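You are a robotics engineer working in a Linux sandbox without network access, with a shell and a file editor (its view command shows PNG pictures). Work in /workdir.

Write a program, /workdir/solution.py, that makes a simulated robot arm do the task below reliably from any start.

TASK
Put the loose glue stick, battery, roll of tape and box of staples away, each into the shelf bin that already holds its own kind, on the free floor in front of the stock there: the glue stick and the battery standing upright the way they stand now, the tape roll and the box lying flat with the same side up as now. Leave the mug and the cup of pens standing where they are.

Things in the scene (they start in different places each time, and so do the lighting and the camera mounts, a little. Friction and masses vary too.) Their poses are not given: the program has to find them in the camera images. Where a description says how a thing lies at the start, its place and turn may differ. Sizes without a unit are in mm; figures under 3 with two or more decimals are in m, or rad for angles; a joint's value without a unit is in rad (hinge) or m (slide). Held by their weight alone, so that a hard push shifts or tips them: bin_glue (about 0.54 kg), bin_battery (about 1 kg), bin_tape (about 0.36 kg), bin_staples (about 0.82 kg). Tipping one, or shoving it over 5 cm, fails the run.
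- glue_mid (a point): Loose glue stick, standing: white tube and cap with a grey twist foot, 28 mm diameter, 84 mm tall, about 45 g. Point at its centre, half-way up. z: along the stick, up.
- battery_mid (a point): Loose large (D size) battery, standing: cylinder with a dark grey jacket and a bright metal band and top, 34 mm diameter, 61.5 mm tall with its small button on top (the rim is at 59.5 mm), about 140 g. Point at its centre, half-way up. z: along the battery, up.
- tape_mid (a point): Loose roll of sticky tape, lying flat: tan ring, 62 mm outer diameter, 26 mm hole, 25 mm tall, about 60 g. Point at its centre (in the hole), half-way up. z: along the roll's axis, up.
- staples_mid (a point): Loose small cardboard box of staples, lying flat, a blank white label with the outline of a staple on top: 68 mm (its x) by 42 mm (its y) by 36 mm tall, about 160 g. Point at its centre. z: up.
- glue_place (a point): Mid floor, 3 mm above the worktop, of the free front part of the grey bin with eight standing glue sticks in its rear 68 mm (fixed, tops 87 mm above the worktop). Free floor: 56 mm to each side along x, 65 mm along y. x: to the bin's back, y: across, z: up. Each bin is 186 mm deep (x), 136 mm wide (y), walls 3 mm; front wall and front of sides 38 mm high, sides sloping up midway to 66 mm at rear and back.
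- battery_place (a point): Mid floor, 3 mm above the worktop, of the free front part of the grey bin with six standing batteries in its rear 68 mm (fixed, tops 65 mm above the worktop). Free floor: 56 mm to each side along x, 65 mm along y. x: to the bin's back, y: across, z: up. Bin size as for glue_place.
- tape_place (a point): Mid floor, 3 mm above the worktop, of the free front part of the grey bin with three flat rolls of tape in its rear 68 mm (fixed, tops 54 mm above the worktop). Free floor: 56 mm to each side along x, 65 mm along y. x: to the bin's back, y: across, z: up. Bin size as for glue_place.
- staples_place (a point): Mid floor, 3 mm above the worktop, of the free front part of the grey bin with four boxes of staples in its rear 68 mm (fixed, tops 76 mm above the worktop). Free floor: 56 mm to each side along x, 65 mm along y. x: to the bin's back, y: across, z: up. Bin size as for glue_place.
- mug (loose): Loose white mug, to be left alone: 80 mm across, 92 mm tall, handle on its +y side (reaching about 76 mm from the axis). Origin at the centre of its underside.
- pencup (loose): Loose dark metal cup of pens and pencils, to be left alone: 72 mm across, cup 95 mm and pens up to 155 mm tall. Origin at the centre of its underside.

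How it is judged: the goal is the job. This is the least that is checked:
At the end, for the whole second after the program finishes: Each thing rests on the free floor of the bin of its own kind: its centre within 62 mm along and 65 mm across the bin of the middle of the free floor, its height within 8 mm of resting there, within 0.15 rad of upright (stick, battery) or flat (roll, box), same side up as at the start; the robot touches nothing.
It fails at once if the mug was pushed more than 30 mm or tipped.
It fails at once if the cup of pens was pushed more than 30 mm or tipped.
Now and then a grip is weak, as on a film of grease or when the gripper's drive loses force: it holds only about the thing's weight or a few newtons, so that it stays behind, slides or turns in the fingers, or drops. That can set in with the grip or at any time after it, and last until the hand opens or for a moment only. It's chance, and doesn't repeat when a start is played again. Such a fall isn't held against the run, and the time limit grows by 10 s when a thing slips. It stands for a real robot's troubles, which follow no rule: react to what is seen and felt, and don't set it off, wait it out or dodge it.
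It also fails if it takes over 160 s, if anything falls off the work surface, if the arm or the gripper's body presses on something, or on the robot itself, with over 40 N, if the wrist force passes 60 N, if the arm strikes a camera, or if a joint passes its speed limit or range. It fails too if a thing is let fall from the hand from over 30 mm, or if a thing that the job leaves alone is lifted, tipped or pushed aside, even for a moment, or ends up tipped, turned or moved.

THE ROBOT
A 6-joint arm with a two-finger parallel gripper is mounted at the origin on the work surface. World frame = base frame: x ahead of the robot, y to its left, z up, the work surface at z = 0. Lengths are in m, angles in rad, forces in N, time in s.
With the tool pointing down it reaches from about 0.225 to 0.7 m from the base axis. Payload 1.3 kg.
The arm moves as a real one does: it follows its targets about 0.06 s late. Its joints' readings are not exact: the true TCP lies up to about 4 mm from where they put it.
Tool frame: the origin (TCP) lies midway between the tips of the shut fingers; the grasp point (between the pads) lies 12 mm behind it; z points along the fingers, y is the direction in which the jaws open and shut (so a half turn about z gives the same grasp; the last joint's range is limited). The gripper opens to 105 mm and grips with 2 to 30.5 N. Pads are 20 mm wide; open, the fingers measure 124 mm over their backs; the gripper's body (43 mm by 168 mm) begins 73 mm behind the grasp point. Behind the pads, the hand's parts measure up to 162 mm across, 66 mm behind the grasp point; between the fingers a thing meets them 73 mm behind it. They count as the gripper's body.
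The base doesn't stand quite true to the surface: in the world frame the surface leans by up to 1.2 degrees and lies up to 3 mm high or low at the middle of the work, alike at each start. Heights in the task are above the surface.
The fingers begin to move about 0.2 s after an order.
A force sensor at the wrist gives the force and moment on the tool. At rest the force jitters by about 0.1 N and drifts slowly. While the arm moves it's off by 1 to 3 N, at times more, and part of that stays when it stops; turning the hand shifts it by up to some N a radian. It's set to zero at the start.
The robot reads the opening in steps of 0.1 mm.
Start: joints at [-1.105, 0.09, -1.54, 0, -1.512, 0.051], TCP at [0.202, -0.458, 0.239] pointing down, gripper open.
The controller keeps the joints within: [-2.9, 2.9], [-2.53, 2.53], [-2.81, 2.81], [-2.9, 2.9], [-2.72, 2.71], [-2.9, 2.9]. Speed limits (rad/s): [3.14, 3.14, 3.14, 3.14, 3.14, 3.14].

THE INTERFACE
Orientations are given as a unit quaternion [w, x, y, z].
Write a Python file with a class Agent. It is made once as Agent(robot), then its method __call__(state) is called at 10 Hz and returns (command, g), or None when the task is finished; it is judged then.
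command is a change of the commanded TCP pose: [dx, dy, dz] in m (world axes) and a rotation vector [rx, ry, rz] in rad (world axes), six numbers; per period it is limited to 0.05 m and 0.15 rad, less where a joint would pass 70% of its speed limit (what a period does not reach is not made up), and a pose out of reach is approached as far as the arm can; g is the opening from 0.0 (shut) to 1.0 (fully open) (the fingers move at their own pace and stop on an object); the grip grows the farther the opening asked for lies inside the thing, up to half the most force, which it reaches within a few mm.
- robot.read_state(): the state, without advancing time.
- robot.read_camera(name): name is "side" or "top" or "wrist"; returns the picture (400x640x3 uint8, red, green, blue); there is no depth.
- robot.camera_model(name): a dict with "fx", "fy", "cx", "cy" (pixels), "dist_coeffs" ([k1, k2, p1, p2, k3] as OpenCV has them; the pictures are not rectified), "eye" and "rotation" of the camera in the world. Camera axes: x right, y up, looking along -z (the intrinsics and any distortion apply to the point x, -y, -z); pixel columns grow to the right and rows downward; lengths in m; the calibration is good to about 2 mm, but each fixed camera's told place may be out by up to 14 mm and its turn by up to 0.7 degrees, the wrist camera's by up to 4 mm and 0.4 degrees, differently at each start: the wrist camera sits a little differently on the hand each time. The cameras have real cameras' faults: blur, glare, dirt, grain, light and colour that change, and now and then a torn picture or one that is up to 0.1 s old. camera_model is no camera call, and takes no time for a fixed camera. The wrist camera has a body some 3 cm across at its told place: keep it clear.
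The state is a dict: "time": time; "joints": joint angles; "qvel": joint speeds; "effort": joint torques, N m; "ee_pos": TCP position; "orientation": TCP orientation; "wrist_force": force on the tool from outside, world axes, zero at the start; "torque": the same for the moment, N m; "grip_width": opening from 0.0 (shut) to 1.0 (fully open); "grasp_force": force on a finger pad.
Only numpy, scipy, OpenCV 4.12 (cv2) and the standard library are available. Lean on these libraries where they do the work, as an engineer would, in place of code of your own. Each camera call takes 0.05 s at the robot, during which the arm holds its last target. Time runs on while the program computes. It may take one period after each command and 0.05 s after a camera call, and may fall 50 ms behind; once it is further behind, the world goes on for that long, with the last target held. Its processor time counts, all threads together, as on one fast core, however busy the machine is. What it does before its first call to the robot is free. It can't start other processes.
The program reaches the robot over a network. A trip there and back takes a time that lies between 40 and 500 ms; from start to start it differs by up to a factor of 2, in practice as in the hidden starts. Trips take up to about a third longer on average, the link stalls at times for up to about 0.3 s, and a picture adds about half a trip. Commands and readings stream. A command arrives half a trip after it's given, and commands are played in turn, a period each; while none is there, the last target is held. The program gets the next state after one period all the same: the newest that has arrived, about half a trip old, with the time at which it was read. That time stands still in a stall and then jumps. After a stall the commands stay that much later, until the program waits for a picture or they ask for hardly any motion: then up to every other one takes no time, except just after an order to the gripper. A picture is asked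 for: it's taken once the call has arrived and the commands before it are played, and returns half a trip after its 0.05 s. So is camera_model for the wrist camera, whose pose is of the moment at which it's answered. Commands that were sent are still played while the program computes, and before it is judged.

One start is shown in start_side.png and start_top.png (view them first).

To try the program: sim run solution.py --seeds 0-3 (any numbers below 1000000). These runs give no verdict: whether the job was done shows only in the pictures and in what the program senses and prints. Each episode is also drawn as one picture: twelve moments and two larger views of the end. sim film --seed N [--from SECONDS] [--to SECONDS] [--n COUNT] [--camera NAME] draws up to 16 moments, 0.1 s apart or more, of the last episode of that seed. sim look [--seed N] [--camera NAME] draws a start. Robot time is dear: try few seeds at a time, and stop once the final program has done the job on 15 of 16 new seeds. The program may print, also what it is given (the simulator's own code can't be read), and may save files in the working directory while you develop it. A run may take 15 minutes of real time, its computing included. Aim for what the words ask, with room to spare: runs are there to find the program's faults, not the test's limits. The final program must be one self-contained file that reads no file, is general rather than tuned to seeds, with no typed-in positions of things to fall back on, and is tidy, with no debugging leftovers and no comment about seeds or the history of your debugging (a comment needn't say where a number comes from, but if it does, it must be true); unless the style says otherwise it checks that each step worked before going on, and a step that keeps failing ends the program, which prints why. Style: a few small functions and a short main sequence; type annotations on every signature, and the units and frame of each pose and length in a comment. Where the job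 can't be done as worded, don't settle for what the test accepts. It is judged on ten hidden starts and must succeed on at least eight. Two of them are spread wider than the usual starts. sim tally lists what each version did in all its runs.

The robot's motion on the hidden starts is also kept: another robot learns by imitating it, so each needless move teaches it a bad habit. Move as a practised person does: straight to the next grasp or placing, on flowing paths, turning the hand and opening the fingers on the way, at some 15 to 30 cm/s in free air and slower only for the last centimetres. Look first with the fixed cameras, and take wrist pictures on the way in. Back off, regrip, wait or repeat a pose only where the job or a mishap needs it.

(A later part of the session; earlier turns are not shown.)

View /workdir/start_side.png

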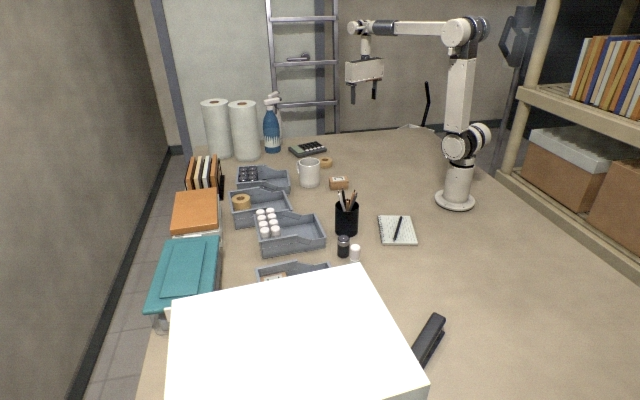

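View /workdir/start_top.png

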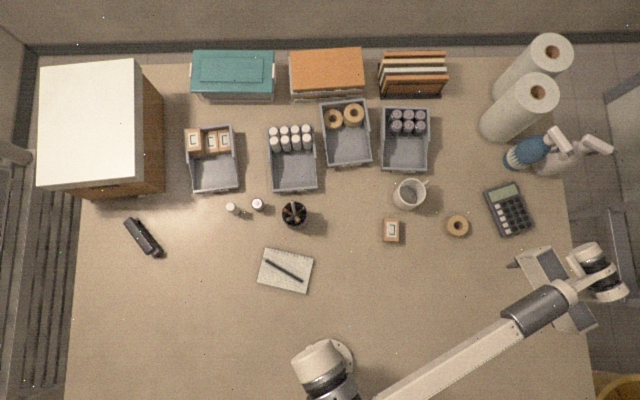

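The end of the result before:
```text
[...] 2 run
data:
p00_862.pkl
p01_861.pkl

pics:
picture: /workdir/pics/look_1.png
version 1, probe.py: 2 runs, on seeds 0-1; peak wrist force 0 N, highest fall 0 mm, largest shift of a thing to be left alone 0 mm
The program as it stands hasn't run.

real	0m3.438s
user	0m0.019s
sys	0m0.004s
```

```bash
cd /workdir; ls -la data pics; cat probe.py; python3 -c "
import pickle,glob,cv2,numpy as np
for f in sorted(glob.glob('data/p*.pkl')):
    d=pickle.load(open(f,'rb'))
    cv2.imwrite('/tmp/a.png',np.vstack([cv2.resize(d['top'][0][60:300,140:520],None,fx=4,fy=4,interpolation=cv2.INTER_CUBIC)])[:,:,::-1])
    cv2.imwrite('/tmp/b.png',d['wrist'][0][:,:,::-1])
"; python3 -c "
import cv2;print(cv2.imread('pics/look_1.png').shape)"; pip list 2>/dev/null
```

View /tmp/a.png

View /tmp/b.png

View /workdir/pics/look_1.png

```text
data:
total 7512
drwxr-xr-x 2 agent agent    4096 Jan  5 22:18 .
drwxr-xr-x 4 agent agent    4096 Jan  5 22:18 ..
-rw-r--r-- 1 agent agent 3841813 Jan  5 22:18 p00_862.pkl
-rw-r--r-- 1 agent agent 3841813 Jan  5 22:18 p01_861.pkl

pics:
total 372
drwxr-xr-x 2 agent agent   4096 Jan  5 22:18 .
drwxr-xr-x 4 agent agent   4096 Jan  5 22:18 ..
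-rw-r--r-- 1 agent agent 371048 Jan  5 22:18 look_1.png
import numpy as np, cv2, pickle, os, glob
class Agent:
    def __init__(s, robot): s.r=robot
    def __call__(s, st):
        d={'st':st}
        for n in ('top','side','wrist'):
            t=s.r.read_state()['time']
            d[n]=[s.r.read_camera(n) for _ in range(2 if n!='wrist' else 1)]; d[n+'_m']=s.r.camera_model(n)
            print(n,t,s.r.read_state()['time'])
        k=len(glob.glob('/workdir/data/p*.pkl'))
        pickle.dump(d,open(f'/workdir/data/p{k:02d}_{os.getpid()}.pkl','wb'))
        print(k, st, d['top_m'],d['side_m'],d['wrist_m'])
        return None
(400, 640, 3)
```

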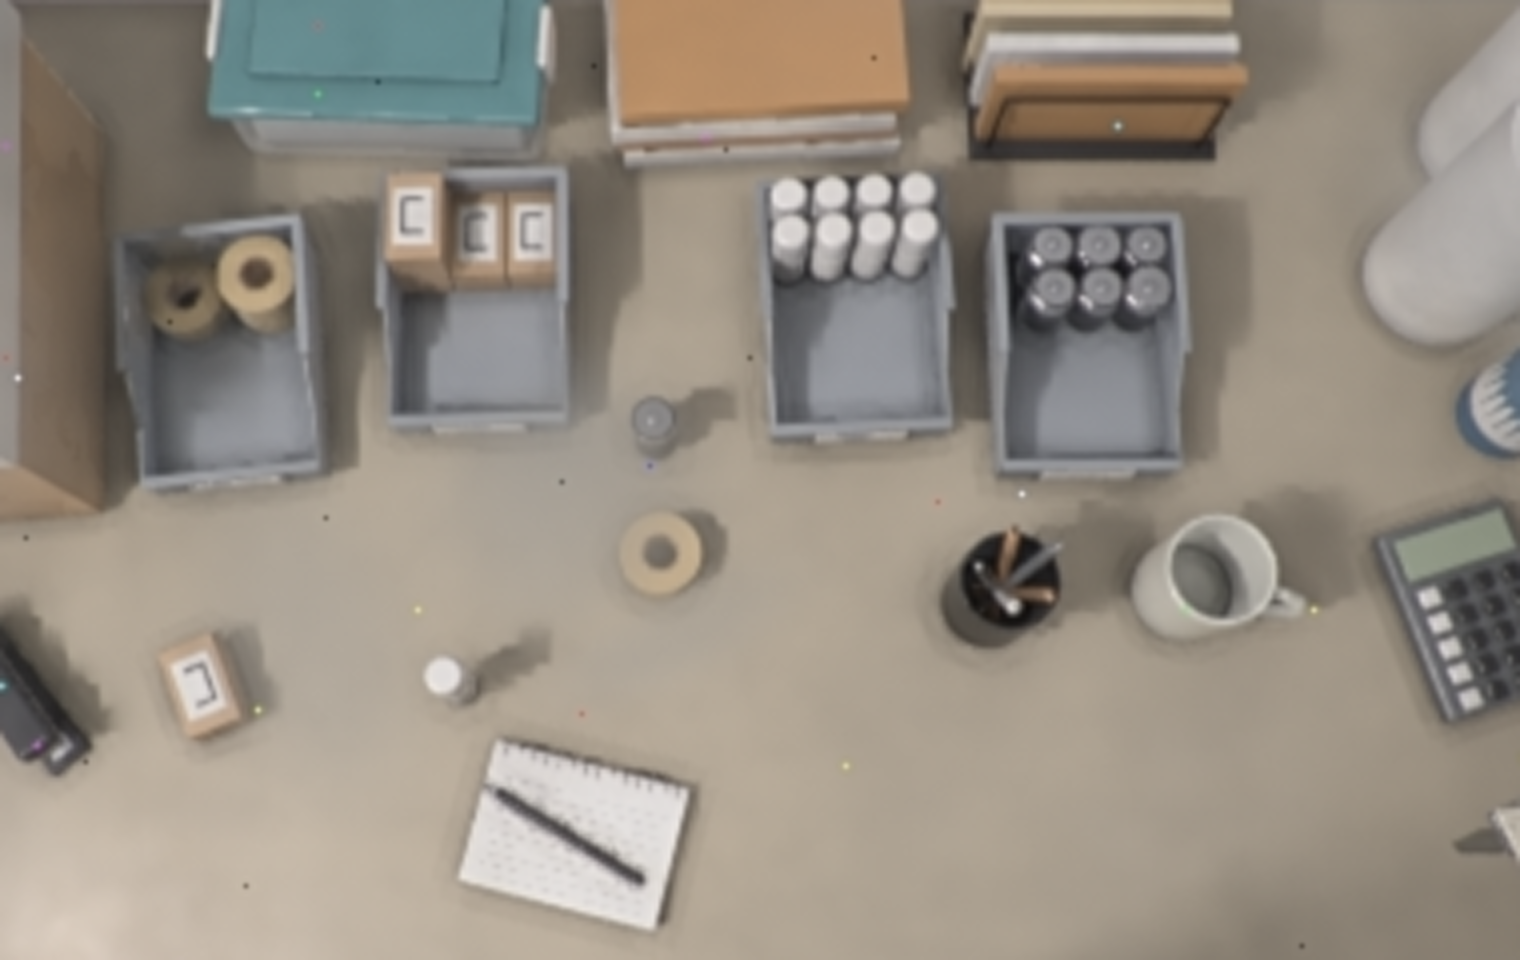

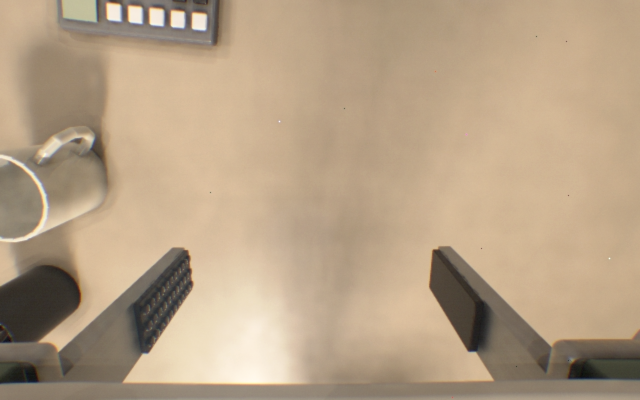

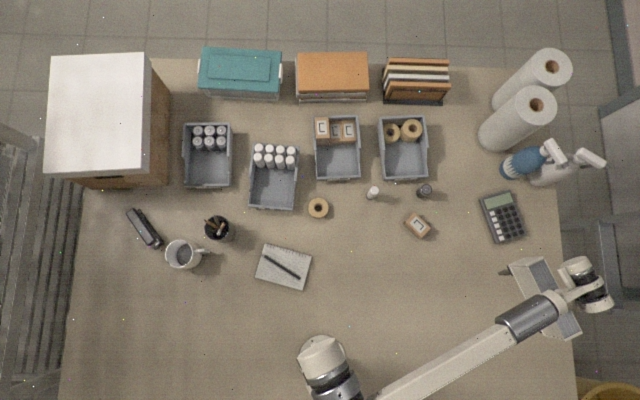

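```bash
cd /workdir; mkdir -p looks; time for s in $(seq 0 47); do for c in top side; do p=$(sim look --seed $s --camera $c | awk '/picture/{print $2}'); mv $p looks/${c}_$s.png; done; done; python3 -c "
import cv2,numpy as np
for k in range(2):
  im=[cv2.imread(f'looks/top_{s}.png')[70:310,120:540] for s in range(k*20,k*20+20)]
  cv2.imwrite(f'/tmp/m{k}.png',np.vstack([np.hstack(im[i*4:i*4+4]) for i in range(5)]))
im=[cv2.imread(f'looks/side_{s}.png')[110:350,180:500] for s in range(20)]
cv2.imwrite(f'/tmp/s.png',np.vstack([np.hstack(im[i*5:i*5+5]) for i in range(4)]))
"
```

View /tmp/m0.png

View /tmp/m1.png

View /tmp/s.png

```text

real	2m13.683s
user	0m2.624s
sys	0m0.547s
```

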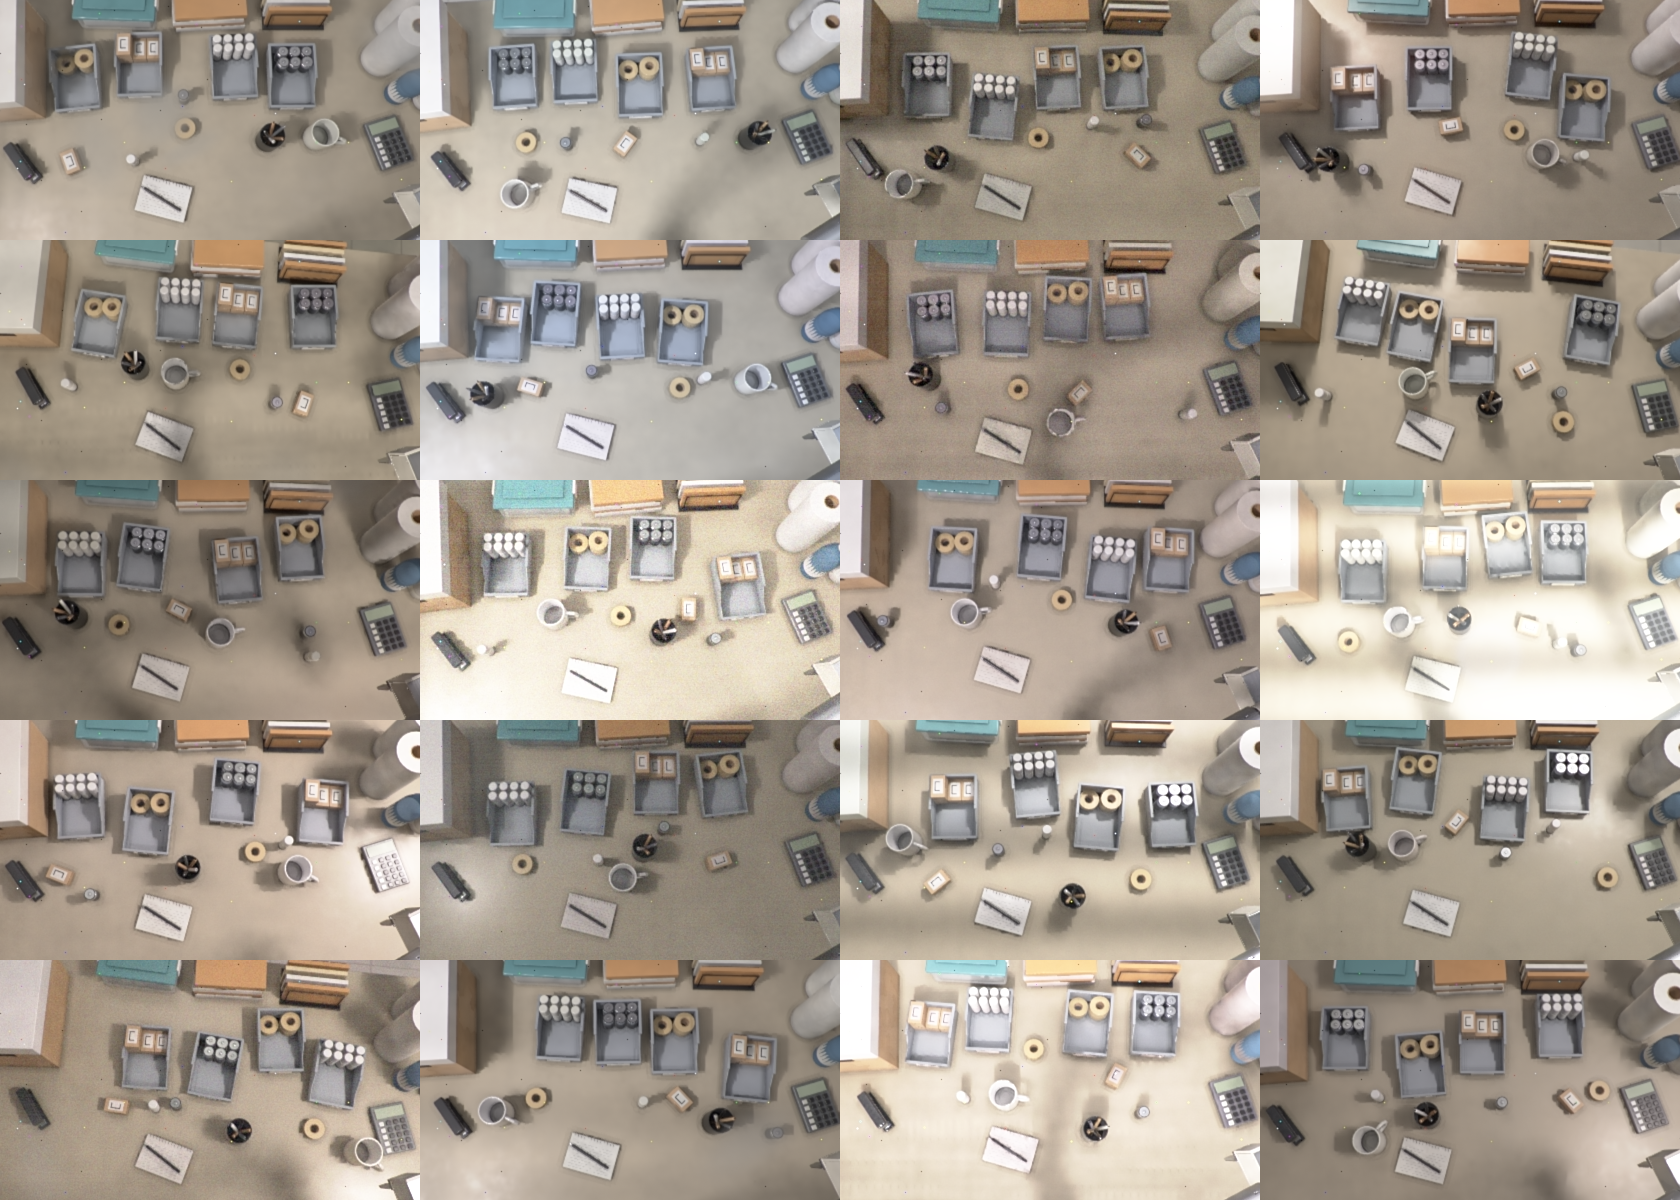

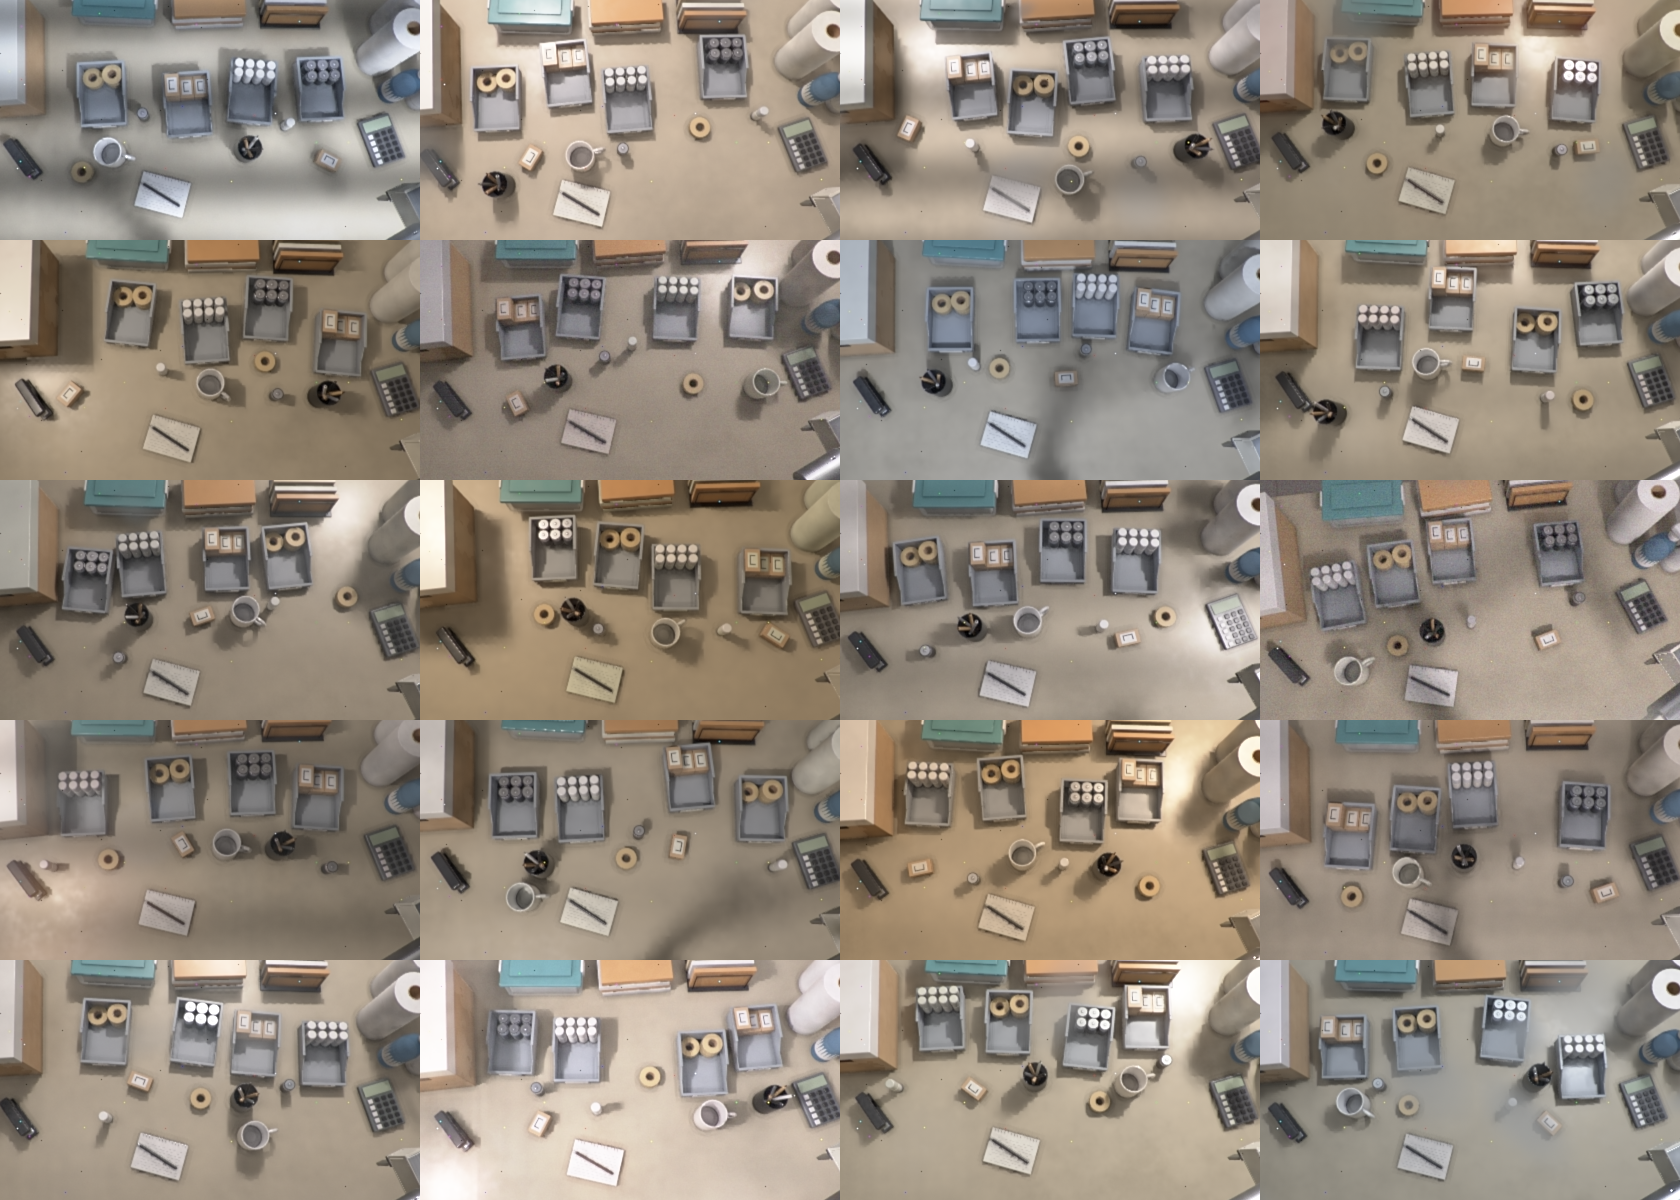

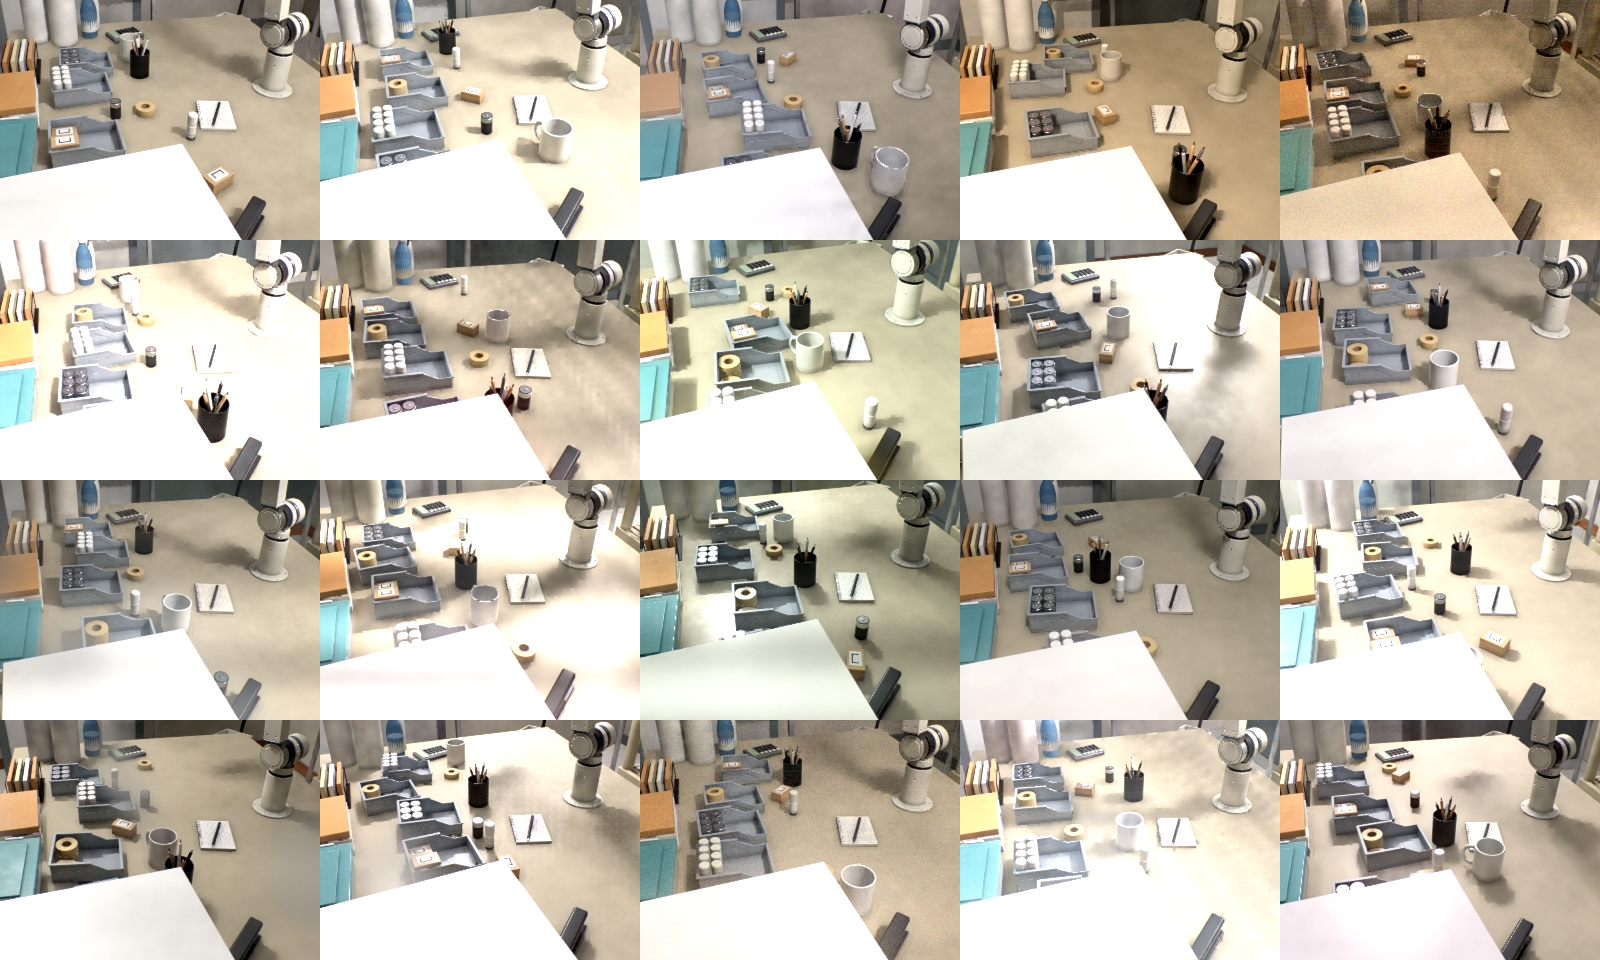

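```bash
cd /workdir; (for s in $(seq 48 119); do for c in top side; do p=$(sim look --seed $s --camera $c | awk '/picture/{print $2}'); mv $p looks/${c}_$s.png; done; done) 
cat > dev.py <<'E'
import numpy as np, cv2, pickle, glob
from scipy.spatial.transform import Rotation as Rot
def cam(m):
    K=np.array([[m['fx'],0,m['cx']],[0,m['fy'],m['cy']],[0,0,1.]])
    R=Rot.from_quat(m['rotation'],scalar_first=True).as_matrix()@np.diag([1,-1,-1.])
    return K,np.array(m['dist_coeffs']),R,np.array(m['eye'])
def proj(m,P):
    K,D,R,e=cam(m); P=np.asarray(P,float)
    return cv2.projectPoints((P.reshape(-1,3)-e)@R,np.zeros(3),np.zeros(3),K,D)[0].reshape(*P.shape[:-1],2)
def rays(m,uv,world=True):
    K,D,R,e=cam(m); n=cv2.undistortPoints(np.asarray(uv,float).reshape(-1,1,2),K,D).reshape(-1,2)
    d=np.c_[n,np.ones(len(n))]; d/=np.linalg.norm(d,axis=1)[:,None]
    return d@R.T if world else d
def hit(m,uv,z):
    d=rays(m,uv); e=np.array(m['eye']); return e+d*((z-e[2])/d[:,2])[:,None]
def tri(ms,uvs):
    A=0;b=0
    for m,uv in zip(ms,uvs):
        d=rays(m,uv)[0]; P=np.eye(3)-np.outer(d,d); A=A+P; b=b+P@m['eye']
    return np.linalg.solve(A,b)
def ortho(m,img,z,x0,x1,y0,y1,s):
    X,Y=np.meshgrid(np.arange(x1,x0,-s),np.arange(y1,y0,-s),indexing='ij')
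    uv=proj(m,np.stack([X,Y,X*0+z],-1)).astype(np.float32)
    return cv2.remap(img,uv,None,cv2.INTER_CUBIC)
E
cat > mkset.py <<'E'
from dev import *
d0=pickle.load(open('data/p01_861.pkl','rb')); d1=pickle.load(open('data/p00_862.pkl','rb'))
sift=cv2.SIFT_create(contrastThreshold=0.02); bf=cv2.BFMatcher(); out={}
rng=np.random.default_rng(0)
for c in('top','side'):
    refs=[(d[c+'_m'],sift.detectAndCompute(cv2.cvtColor(d[c][0],cv2.COLOR_RGB2GRAY),None)) for d in (d0,)]
    for s in range(120):
        im=cv2.imread(f'looks/{c}_{s}.png')[:,:,::-1].copy()
        k,de=sift.detectAndCompute(cv2.cvtColor(im,cv2.COLOR_RGB2GRAY),None)
        m,(k0,de0)=refs[0]
        g=[a for a,b in bf.knnMatch(de0,de,k=2) if a.distance<.8*b.distance]
        p0=np.array([k0[a.queryIdx].pt for a in g]);p=np.array([k[a.trainIdx].pt for a in g])
        ok=(np.linalg.norm(p-p0,axis=1)<60)&(p0[:,0]>100)&(p0[:,0]<560)&(p0[:,1]>(40 if c=='top' else 100));p0=p0[ok];p=p[ok]
        H,inl=cv2.findHomography(p0,p,cv2.RANSAC,3);inl=inl.ravel()>0
        R,_=Rot.align_vectors(rays(m,p0[inl]),rays(m,p[inl],False))
        mm=dict(m);mm['rotation']=Rot.from_matrix(R.as_matrix()@np.diag([1,-1,-1.])).as_quat(scalar_first=True)
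        out.setdefault(s,{})[c]=(im,mm)
        if inl.sum()<20:print(c,s,inl.sum())
pickle.dump(out,open('data/set.pkl','wb'))
o=[]
for s in (0,5):
    im,m=out[s]['top']; a=ortho(m,im,0,0.1,0.9,-0.7,0.7,0.001)
    for x in range(0,800,100): cv2.line(a,(0,x),(1400,x),(255,0,0)); cv2.putText(a,'%.1f'%(0.9-x/1000),(0,x+12),0,.5,(255,0,0))
    for y in range(0,1400,100): cv2.line(a,(y,0),(y,800),(255,0,0)); cv2.putText(a,'%.1f'%(0.7-y/1000),(y,790),0,.5,(255,0,0))
    o.append(a)
cv2.imwrite('/tmp/a.png',o[0][:,:,::-1])
A=np.array([cv2.cvtColor(ortho(out[s]['top'][1],out[s]['top'][0],0.03,0.1,0.9,-0.7,0.7,0.002),cv2.COLOR_RGB2GRAY) for s in out]).astype(np.float32)
E=np.array([np.abs(cv2.Laplacian(cv2.GaussianBlur(a,(0,0),1.5),-1)) for a in A])
cv2.imwrite('/tmp/b.png',cv2.resize(np.percentile(E,98.5,axis=0)*20,None,fx=2,fy=2).clip(0,255).astype(np.uint8))
m=d0['top_m']
for n,uv,z in [('bat',(653,418),.06),('tape',(660,553),.025),('glue',(443,677),.084),('box',(199,686),.036),('b1',(230,400),0),('b2',(480,350),0),('b3',(855,350),0),('b4',(1085,400),0)]:
    print(n,hit(m,[(uv[0]+.5)/4-.5+140,(uv[1]+.5)/4-.5+60],z))
cv2.imwrite('/tmp/c.png',cv2.resize(np.vstack([d0['top'][0],d0['side'][0]]),None,fx=2,fy=2)[:,:,::-1])
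E
python3 mkset.py
```

View /tmp/a.png

View /tmp/b.png

View /tmp/c.png

```text
top 12 12
top 14 12
top 19 18
top 23 18
top 25 13
top 27 18
top 28 15
top 30 16
top 34 9
top 38 10
top 39 19
top 42 11
top 53 19
top 63 17
top 65 13
top 69 13
top 73 14
top 79 16
top 80 15
top 82 14
top 85 17
top 88 17
top 102 17
top 115 13
top 117 12
side 2 17
side 4 6
side 6 17
side 7 11
side 8 8
side 11 7
side 12 13
side 14 12
side 15 9
side 16 11
side 18 14
side 19 9
side 20 12
side 21 11
side 22 15
side 23 9
side 25 7
side 26 10
side 27 5
side 28 8
side 29 16
side 30 16
side 31 5
side 34 9
side 35 14
side 36 8
side 38 7
side 39 6
side 41 7
side 42 6
side 45 19
side 47 15
side 48 18
side 49 17
side 50 8
side 52 12
side 53 14
side 58 16
side 59 16
side 60 11
side 61 14
side 62 17
side 63 14
side 65 7
side 68 11
side 69 8
side 70 12
side 71 10
side 72 18
side 73 8
side 74 9
side 75 12
side 76 10
side 79 11
side 80 7
side 81 14
side 82 7
side 84 11
side 85 11
side 88 9
side 90 16
side 92 17
side 93 19
side 95 12
side 98 6
side 101 9
side 102 10
side 104 6
side 105 16
side 107 16
side 108 18
side 109 11
side 110 10
side 111 10
side 112 13
side 113 18
side 114 16
side 115 10
side 117 6
side 119 15
bat [[0.57781988 0.0615344  0.06      ]]
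tape [[0.48230682 0.05789186 0.025     ]]
glue [[0.38366381 0.2096953  0.084     ]]
box [[0.38421654 0.39786113 0.036     ]]
b1 [[0.61355588 0.39618058 0.        ]]
b2 [[0.65209154 0.19983212 0.        ]]
b3 [[ 0.64881135 -0.09625236  0.        ]]
b4 [[ 0.60604285 -0.27629502  0.        ]]
```

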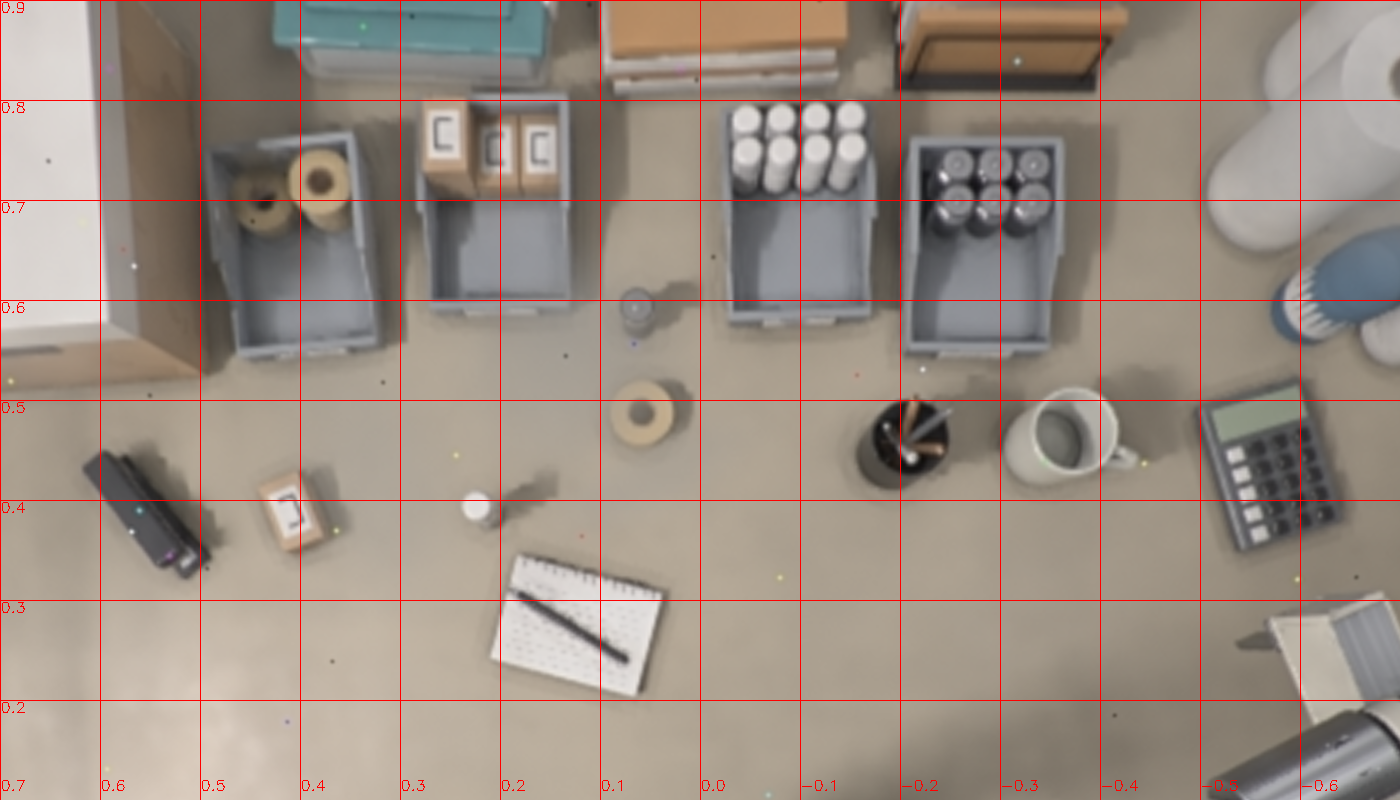

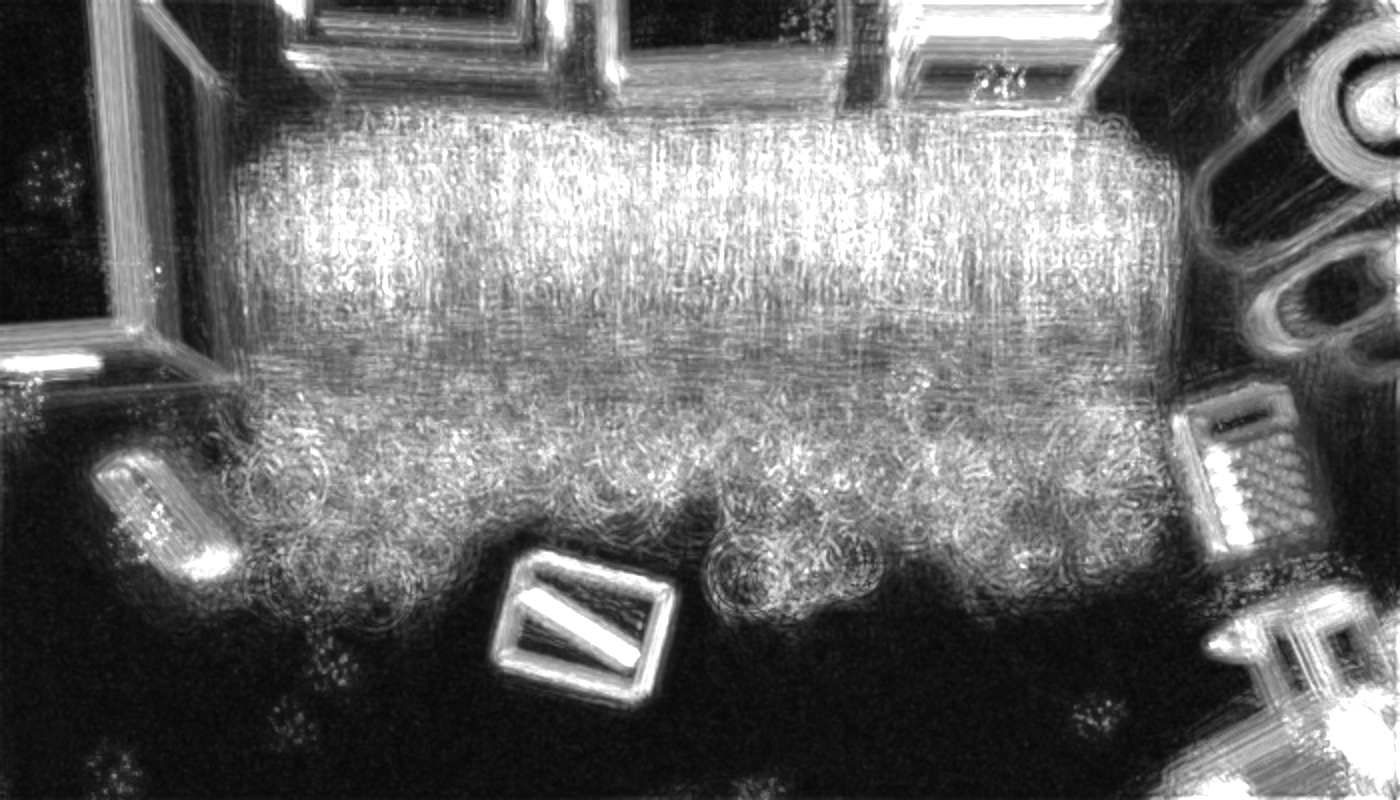

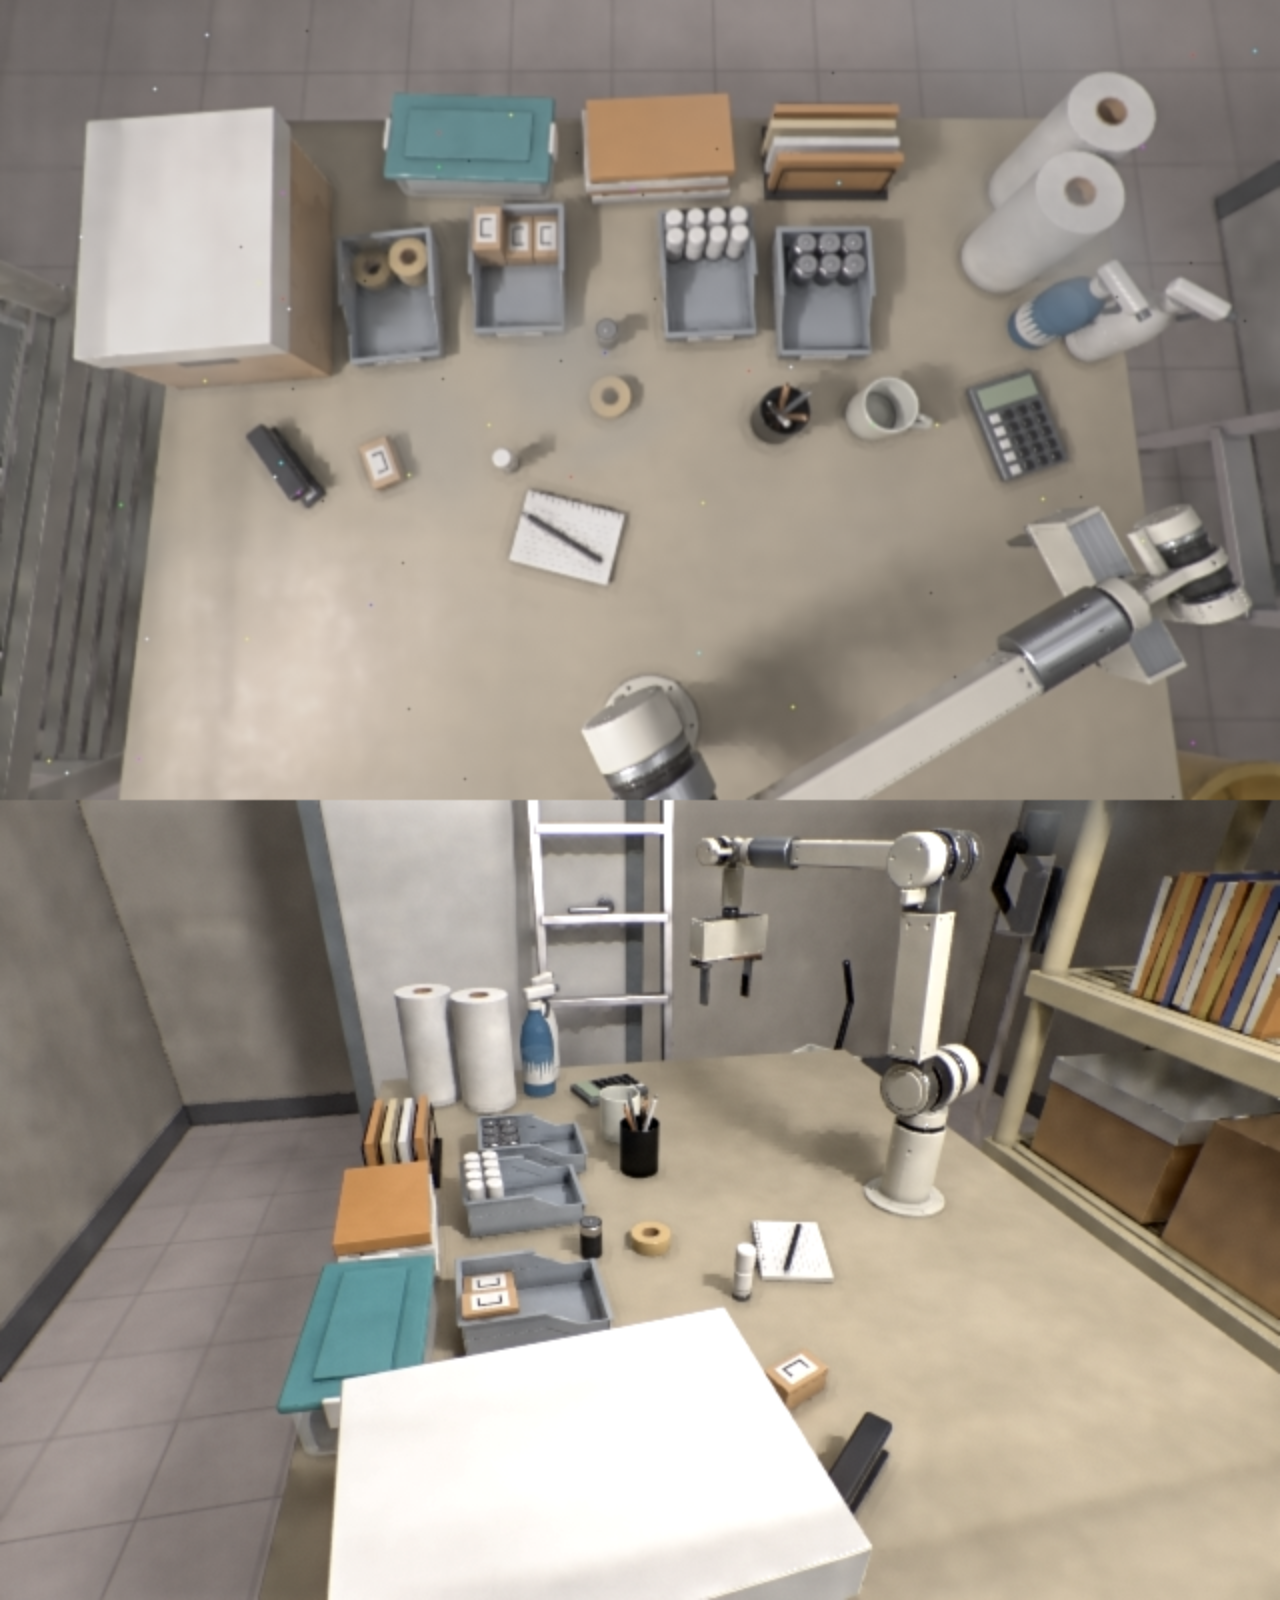

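```bash
cd /workdir; cat > probe2.py <<'E'
import numpy as np, cv2, pickle
from scipy.spatial.transform import Rotation as Rot
def down(y): return Rot.from_euler('z',y)*Rot.from_euler('x',np.pi)
class Agent:
    def __init__(s, robot):
        s.r=robot; s.gen=s.main(); s.log=[]; s.pics=[]; s.g=1.
    def __call__(s, st):
        s.st=st; o=next(s.gen,None); s.log.append((st,s.p.copy(),s.g))
        if o is None: pickle.dump((s.log,s.pics),open('/workdir/data/probe2.pkl','wb'))
        return o
    def mv(s,p,yaw,v=.25):
        p=np.array(p);p0=s.p.copy();rv=(down(yaw)*s.R.inv()).as_rotvec()
        n=int(max(np.linalg.norm(p-p0)/v*15,np.linalg.norm(rv)*15,3))+1
        u=np.linspace(0,1,n+1);u=np.diff(u*u*(3-2*u))
        for d in u:
            s.p=s.p+(p-p0)*d; yield np.r_[(p-p0)*d,rv*d],s.g
        s.R=down(yaw)
    def wait(s,n):
        for _ in range(n): yield np.zeros(6),s.g
    def pic(s,tag):
        yield from s.wait(1)
        im=s.r.read_camera('wrist'); st=s.r.read_state(); m=s.r.camera_model('wrist'); st2=s.r.read_state()
        s.pics.append((tag,im,m,st2)); print(tag,s.st['time'],st['time'],st2['time'],(st['ee_pos']-s.p).round(4),(st2['ee_pos']-s.p).round(4))
    def touch(s,x,y):
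        s.g=0.02
        yield from s.mv([x,y,s.p[2]],0); yield from s.mv([x,y,.018],0); yield from s.wait(3); f0=s.st['wrist_force'][2]
        while s.st['wrist_force'][2]-f0<2.5 and s.p[2]>-.02:
            s.p[2]-=.0008; yield np.r_[0,0,-.0008,0,0,0],s.g
        print('touch',s.st['ee_pos'],s.st['wrist_force'])
        yield from s.mv([x,y,.03],0); s.g=1.
        yield from s.mv([x,y,.13],0)
    def main(s):
        s.p=s.st['ee_pos'].copy(); s.R=Rot.from_quat(s.st['orientation'],scalar_first=True)
        yield from s.pic('start')
        yield from s.touch(.27,-.35)
        yield from s.mv([.3,-.3,.2],0);yield from s.mv([.43,-.27,.2],0); yield from s.pic('cups')
        yield from s.mv([.6,-.276,.2],0);yield from s.mv([.6,-.276,.12],0); yield from s.pic('b4')
        yield from s.mv([.64,-.096,.12],0); yield from s.pic('b3')
        yield from s.touch(.52,-.07)
        yield from s.mv([.578,.06,.11],0); yield from s.pic('bat')
        yield from s.mv([.482,.058,.09],0); yield from s.pic('tape')
        yield from s.mv([.5,.15,.12],0);yield from s.mv([.645,.2,.12],0); yield from s.pic('b2')
        yield from s.mv([.605,.37,.12],0); yield from s.pic('b1')
        yield from s.mv([.384,.398,.1],0); yield from s.pic('box')
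        yield from s.touch(.29,.33)
        yield from s.mv([.384,.21,.13],0); yield from s.pic('glue')
        yield from s.mv([.384,.21,.13],1.57); yield from s.pic('glue2')
E
sim run probe2.py --seeds 0; python3 -c "
from dev import *
log,pics=pickle.load(open('data/probe2.pkl','rb'))
im=[p[1] for p in pics[1:10]]
cv2.imwrite('/tmp/a.png',np.vstack([np.hstack(im[i*3:i*3+3]) for i in range(3)])[:,:,::-1])
for t,i,m,st in pics:
    R=Rot.from_quat(st['orientation'],scalar_first=True)
    print(t,R.inv().apply(m['eye']-st['ee_pos']).round(4),(R.inv()*Rot.from_quat(m['rotation'],scalar_first=True)).as_rotvec().round(4),st['joints'].round(2))
"
```

View /tmp/a.png

```text
seed 0: ran (37.59 s)
  peaks (forces smoothed over 0.04 s; joint_speed as a share of its limit): {'wrist_N': 22.46, 'joint_speed': 0.31}
  printed:
    start 0.0333 0.2667 0.4 [ 0. -0.  0.] [ 0. -0.  0.]
    touch [ 0.27003101 -0.35001717  0.00485251] [-1.44352189  1.41539848  4.91153957]
    cups 8.5083 8.775 8.9167 [0.0004 0.0003 0.0006] [0.0004 0.0003 0.0006]
    b4 10.6333 10.875 11.0333 [ 0.     -0.0004  0.0004] [ 0.0002 -0.0001  0.0005]
    b3 12.3167 12.5583 12.6917 [0.0001 0.0005 0.0019] [0.     0.0005 0.001 ]
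    touch [ 0.52002179 -0.07002896  0.00210186] [-2.28880906  0.45711139  3.34958575]
    bat 18.875 19.1583 19.2917 [0.     0.0006 0.0004] [0.0001 0.0006 0.0004]
    tape 19.9833 20.225 20.3583 [ 0.     -0.0008 -0.0004] [-0.     -0.0005 -0.0004]
    b2 22.0917 22.3917 22.5417 [-0.0003  0.0007  0.    ] [-0.0001  0.0002  0.    ]
    b1 23.7167 23.9917 24.2917 [-0.0002  0.0004  0.0001] [-0.0002  0.0004  0.    ]
    box 25.7833 26.1333 26.275 [ 0.0004 -0.0001  0.0002] [ 0.0003 -0.0001  0.0003]
    touch [2.89948498e-01 3.30030753e-01 7.86496804e-05] [-1.85445501 -1.48983134  4.65372951]
    glue 32.7 33.125 33.25 [-0.0002 -0.0005  0.0008] [-0.0002 -0.0004  0.0005]
    glue2 35.7583 36.1083 36.2333 [-0.      0.      0.0004] [0.0001 0.0001 0.0005]
seed 0 drawn, picture: /workdir/pics/film_3_0.png
1 run
start [ 0.067   0.0039 -0.1453] [2.0844 2.0858 0.2686] [-1.11  0.09 -1.54  0.   -1.51  0.05]
cups [ 0.067   0.0039 -0.1453] [2.0844 2.0858 0.2686] [-0.51  0.12 -1.58  0.   -1.43 -0.51]
b4 [ 0.067   0.004  -0.1453] [2.0843 2.0858 0.2687] [-0.39  0.64 -1.1   0.   -1.39 -0.39]
b3 [ 0.067   0.0039 -0.1454] [2.0844 2.0858 0.2685] [-0.11  0.6  -1.17  0.   -1.38 -0.11]
bat [ 0.067   0.0039 -0.1453] [2.0844 2.0858 0.2686] [ 0.15  0.4  -1.45 -0.   -1.29  0.15]
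tape [ 0.067   0.0039 -0.1453] [2.0844 2.0858 0.2686] [ 0.17  0.15 -1.8  -0.   -1.19  0.17]
b2 [ 0.067   0.0039 -0.1453] [2.0844 2.0857 0.2686] [ 0.34  0.69 -1.03 -0.   -1.42  0.34]
b1 [ 0.067   0.0039 -0.1453] [2.0844 2.0857 0.2686] [ 0.59  0.82 -0.84 -0.   -1.48  0.58]
box [ 0.067   0.0039 -0.1453] [2.0844 2.0858 0.2686] [ 0.85  0.33 -1.56 -0.   -1.25  0.85]
glue [ 0.067   0.0039 -0.1453] [2.0844 2.0858 0.2686] [ 0.56 -0.04 -1.91 -0.   -1.28  0.56]
glue2 [ 0.067   0.0039 -0.1453] [2.0844 2.0858 0.2687] [ 0.56 -0.04 -1.91  0.   -1.27 -1.01]
```

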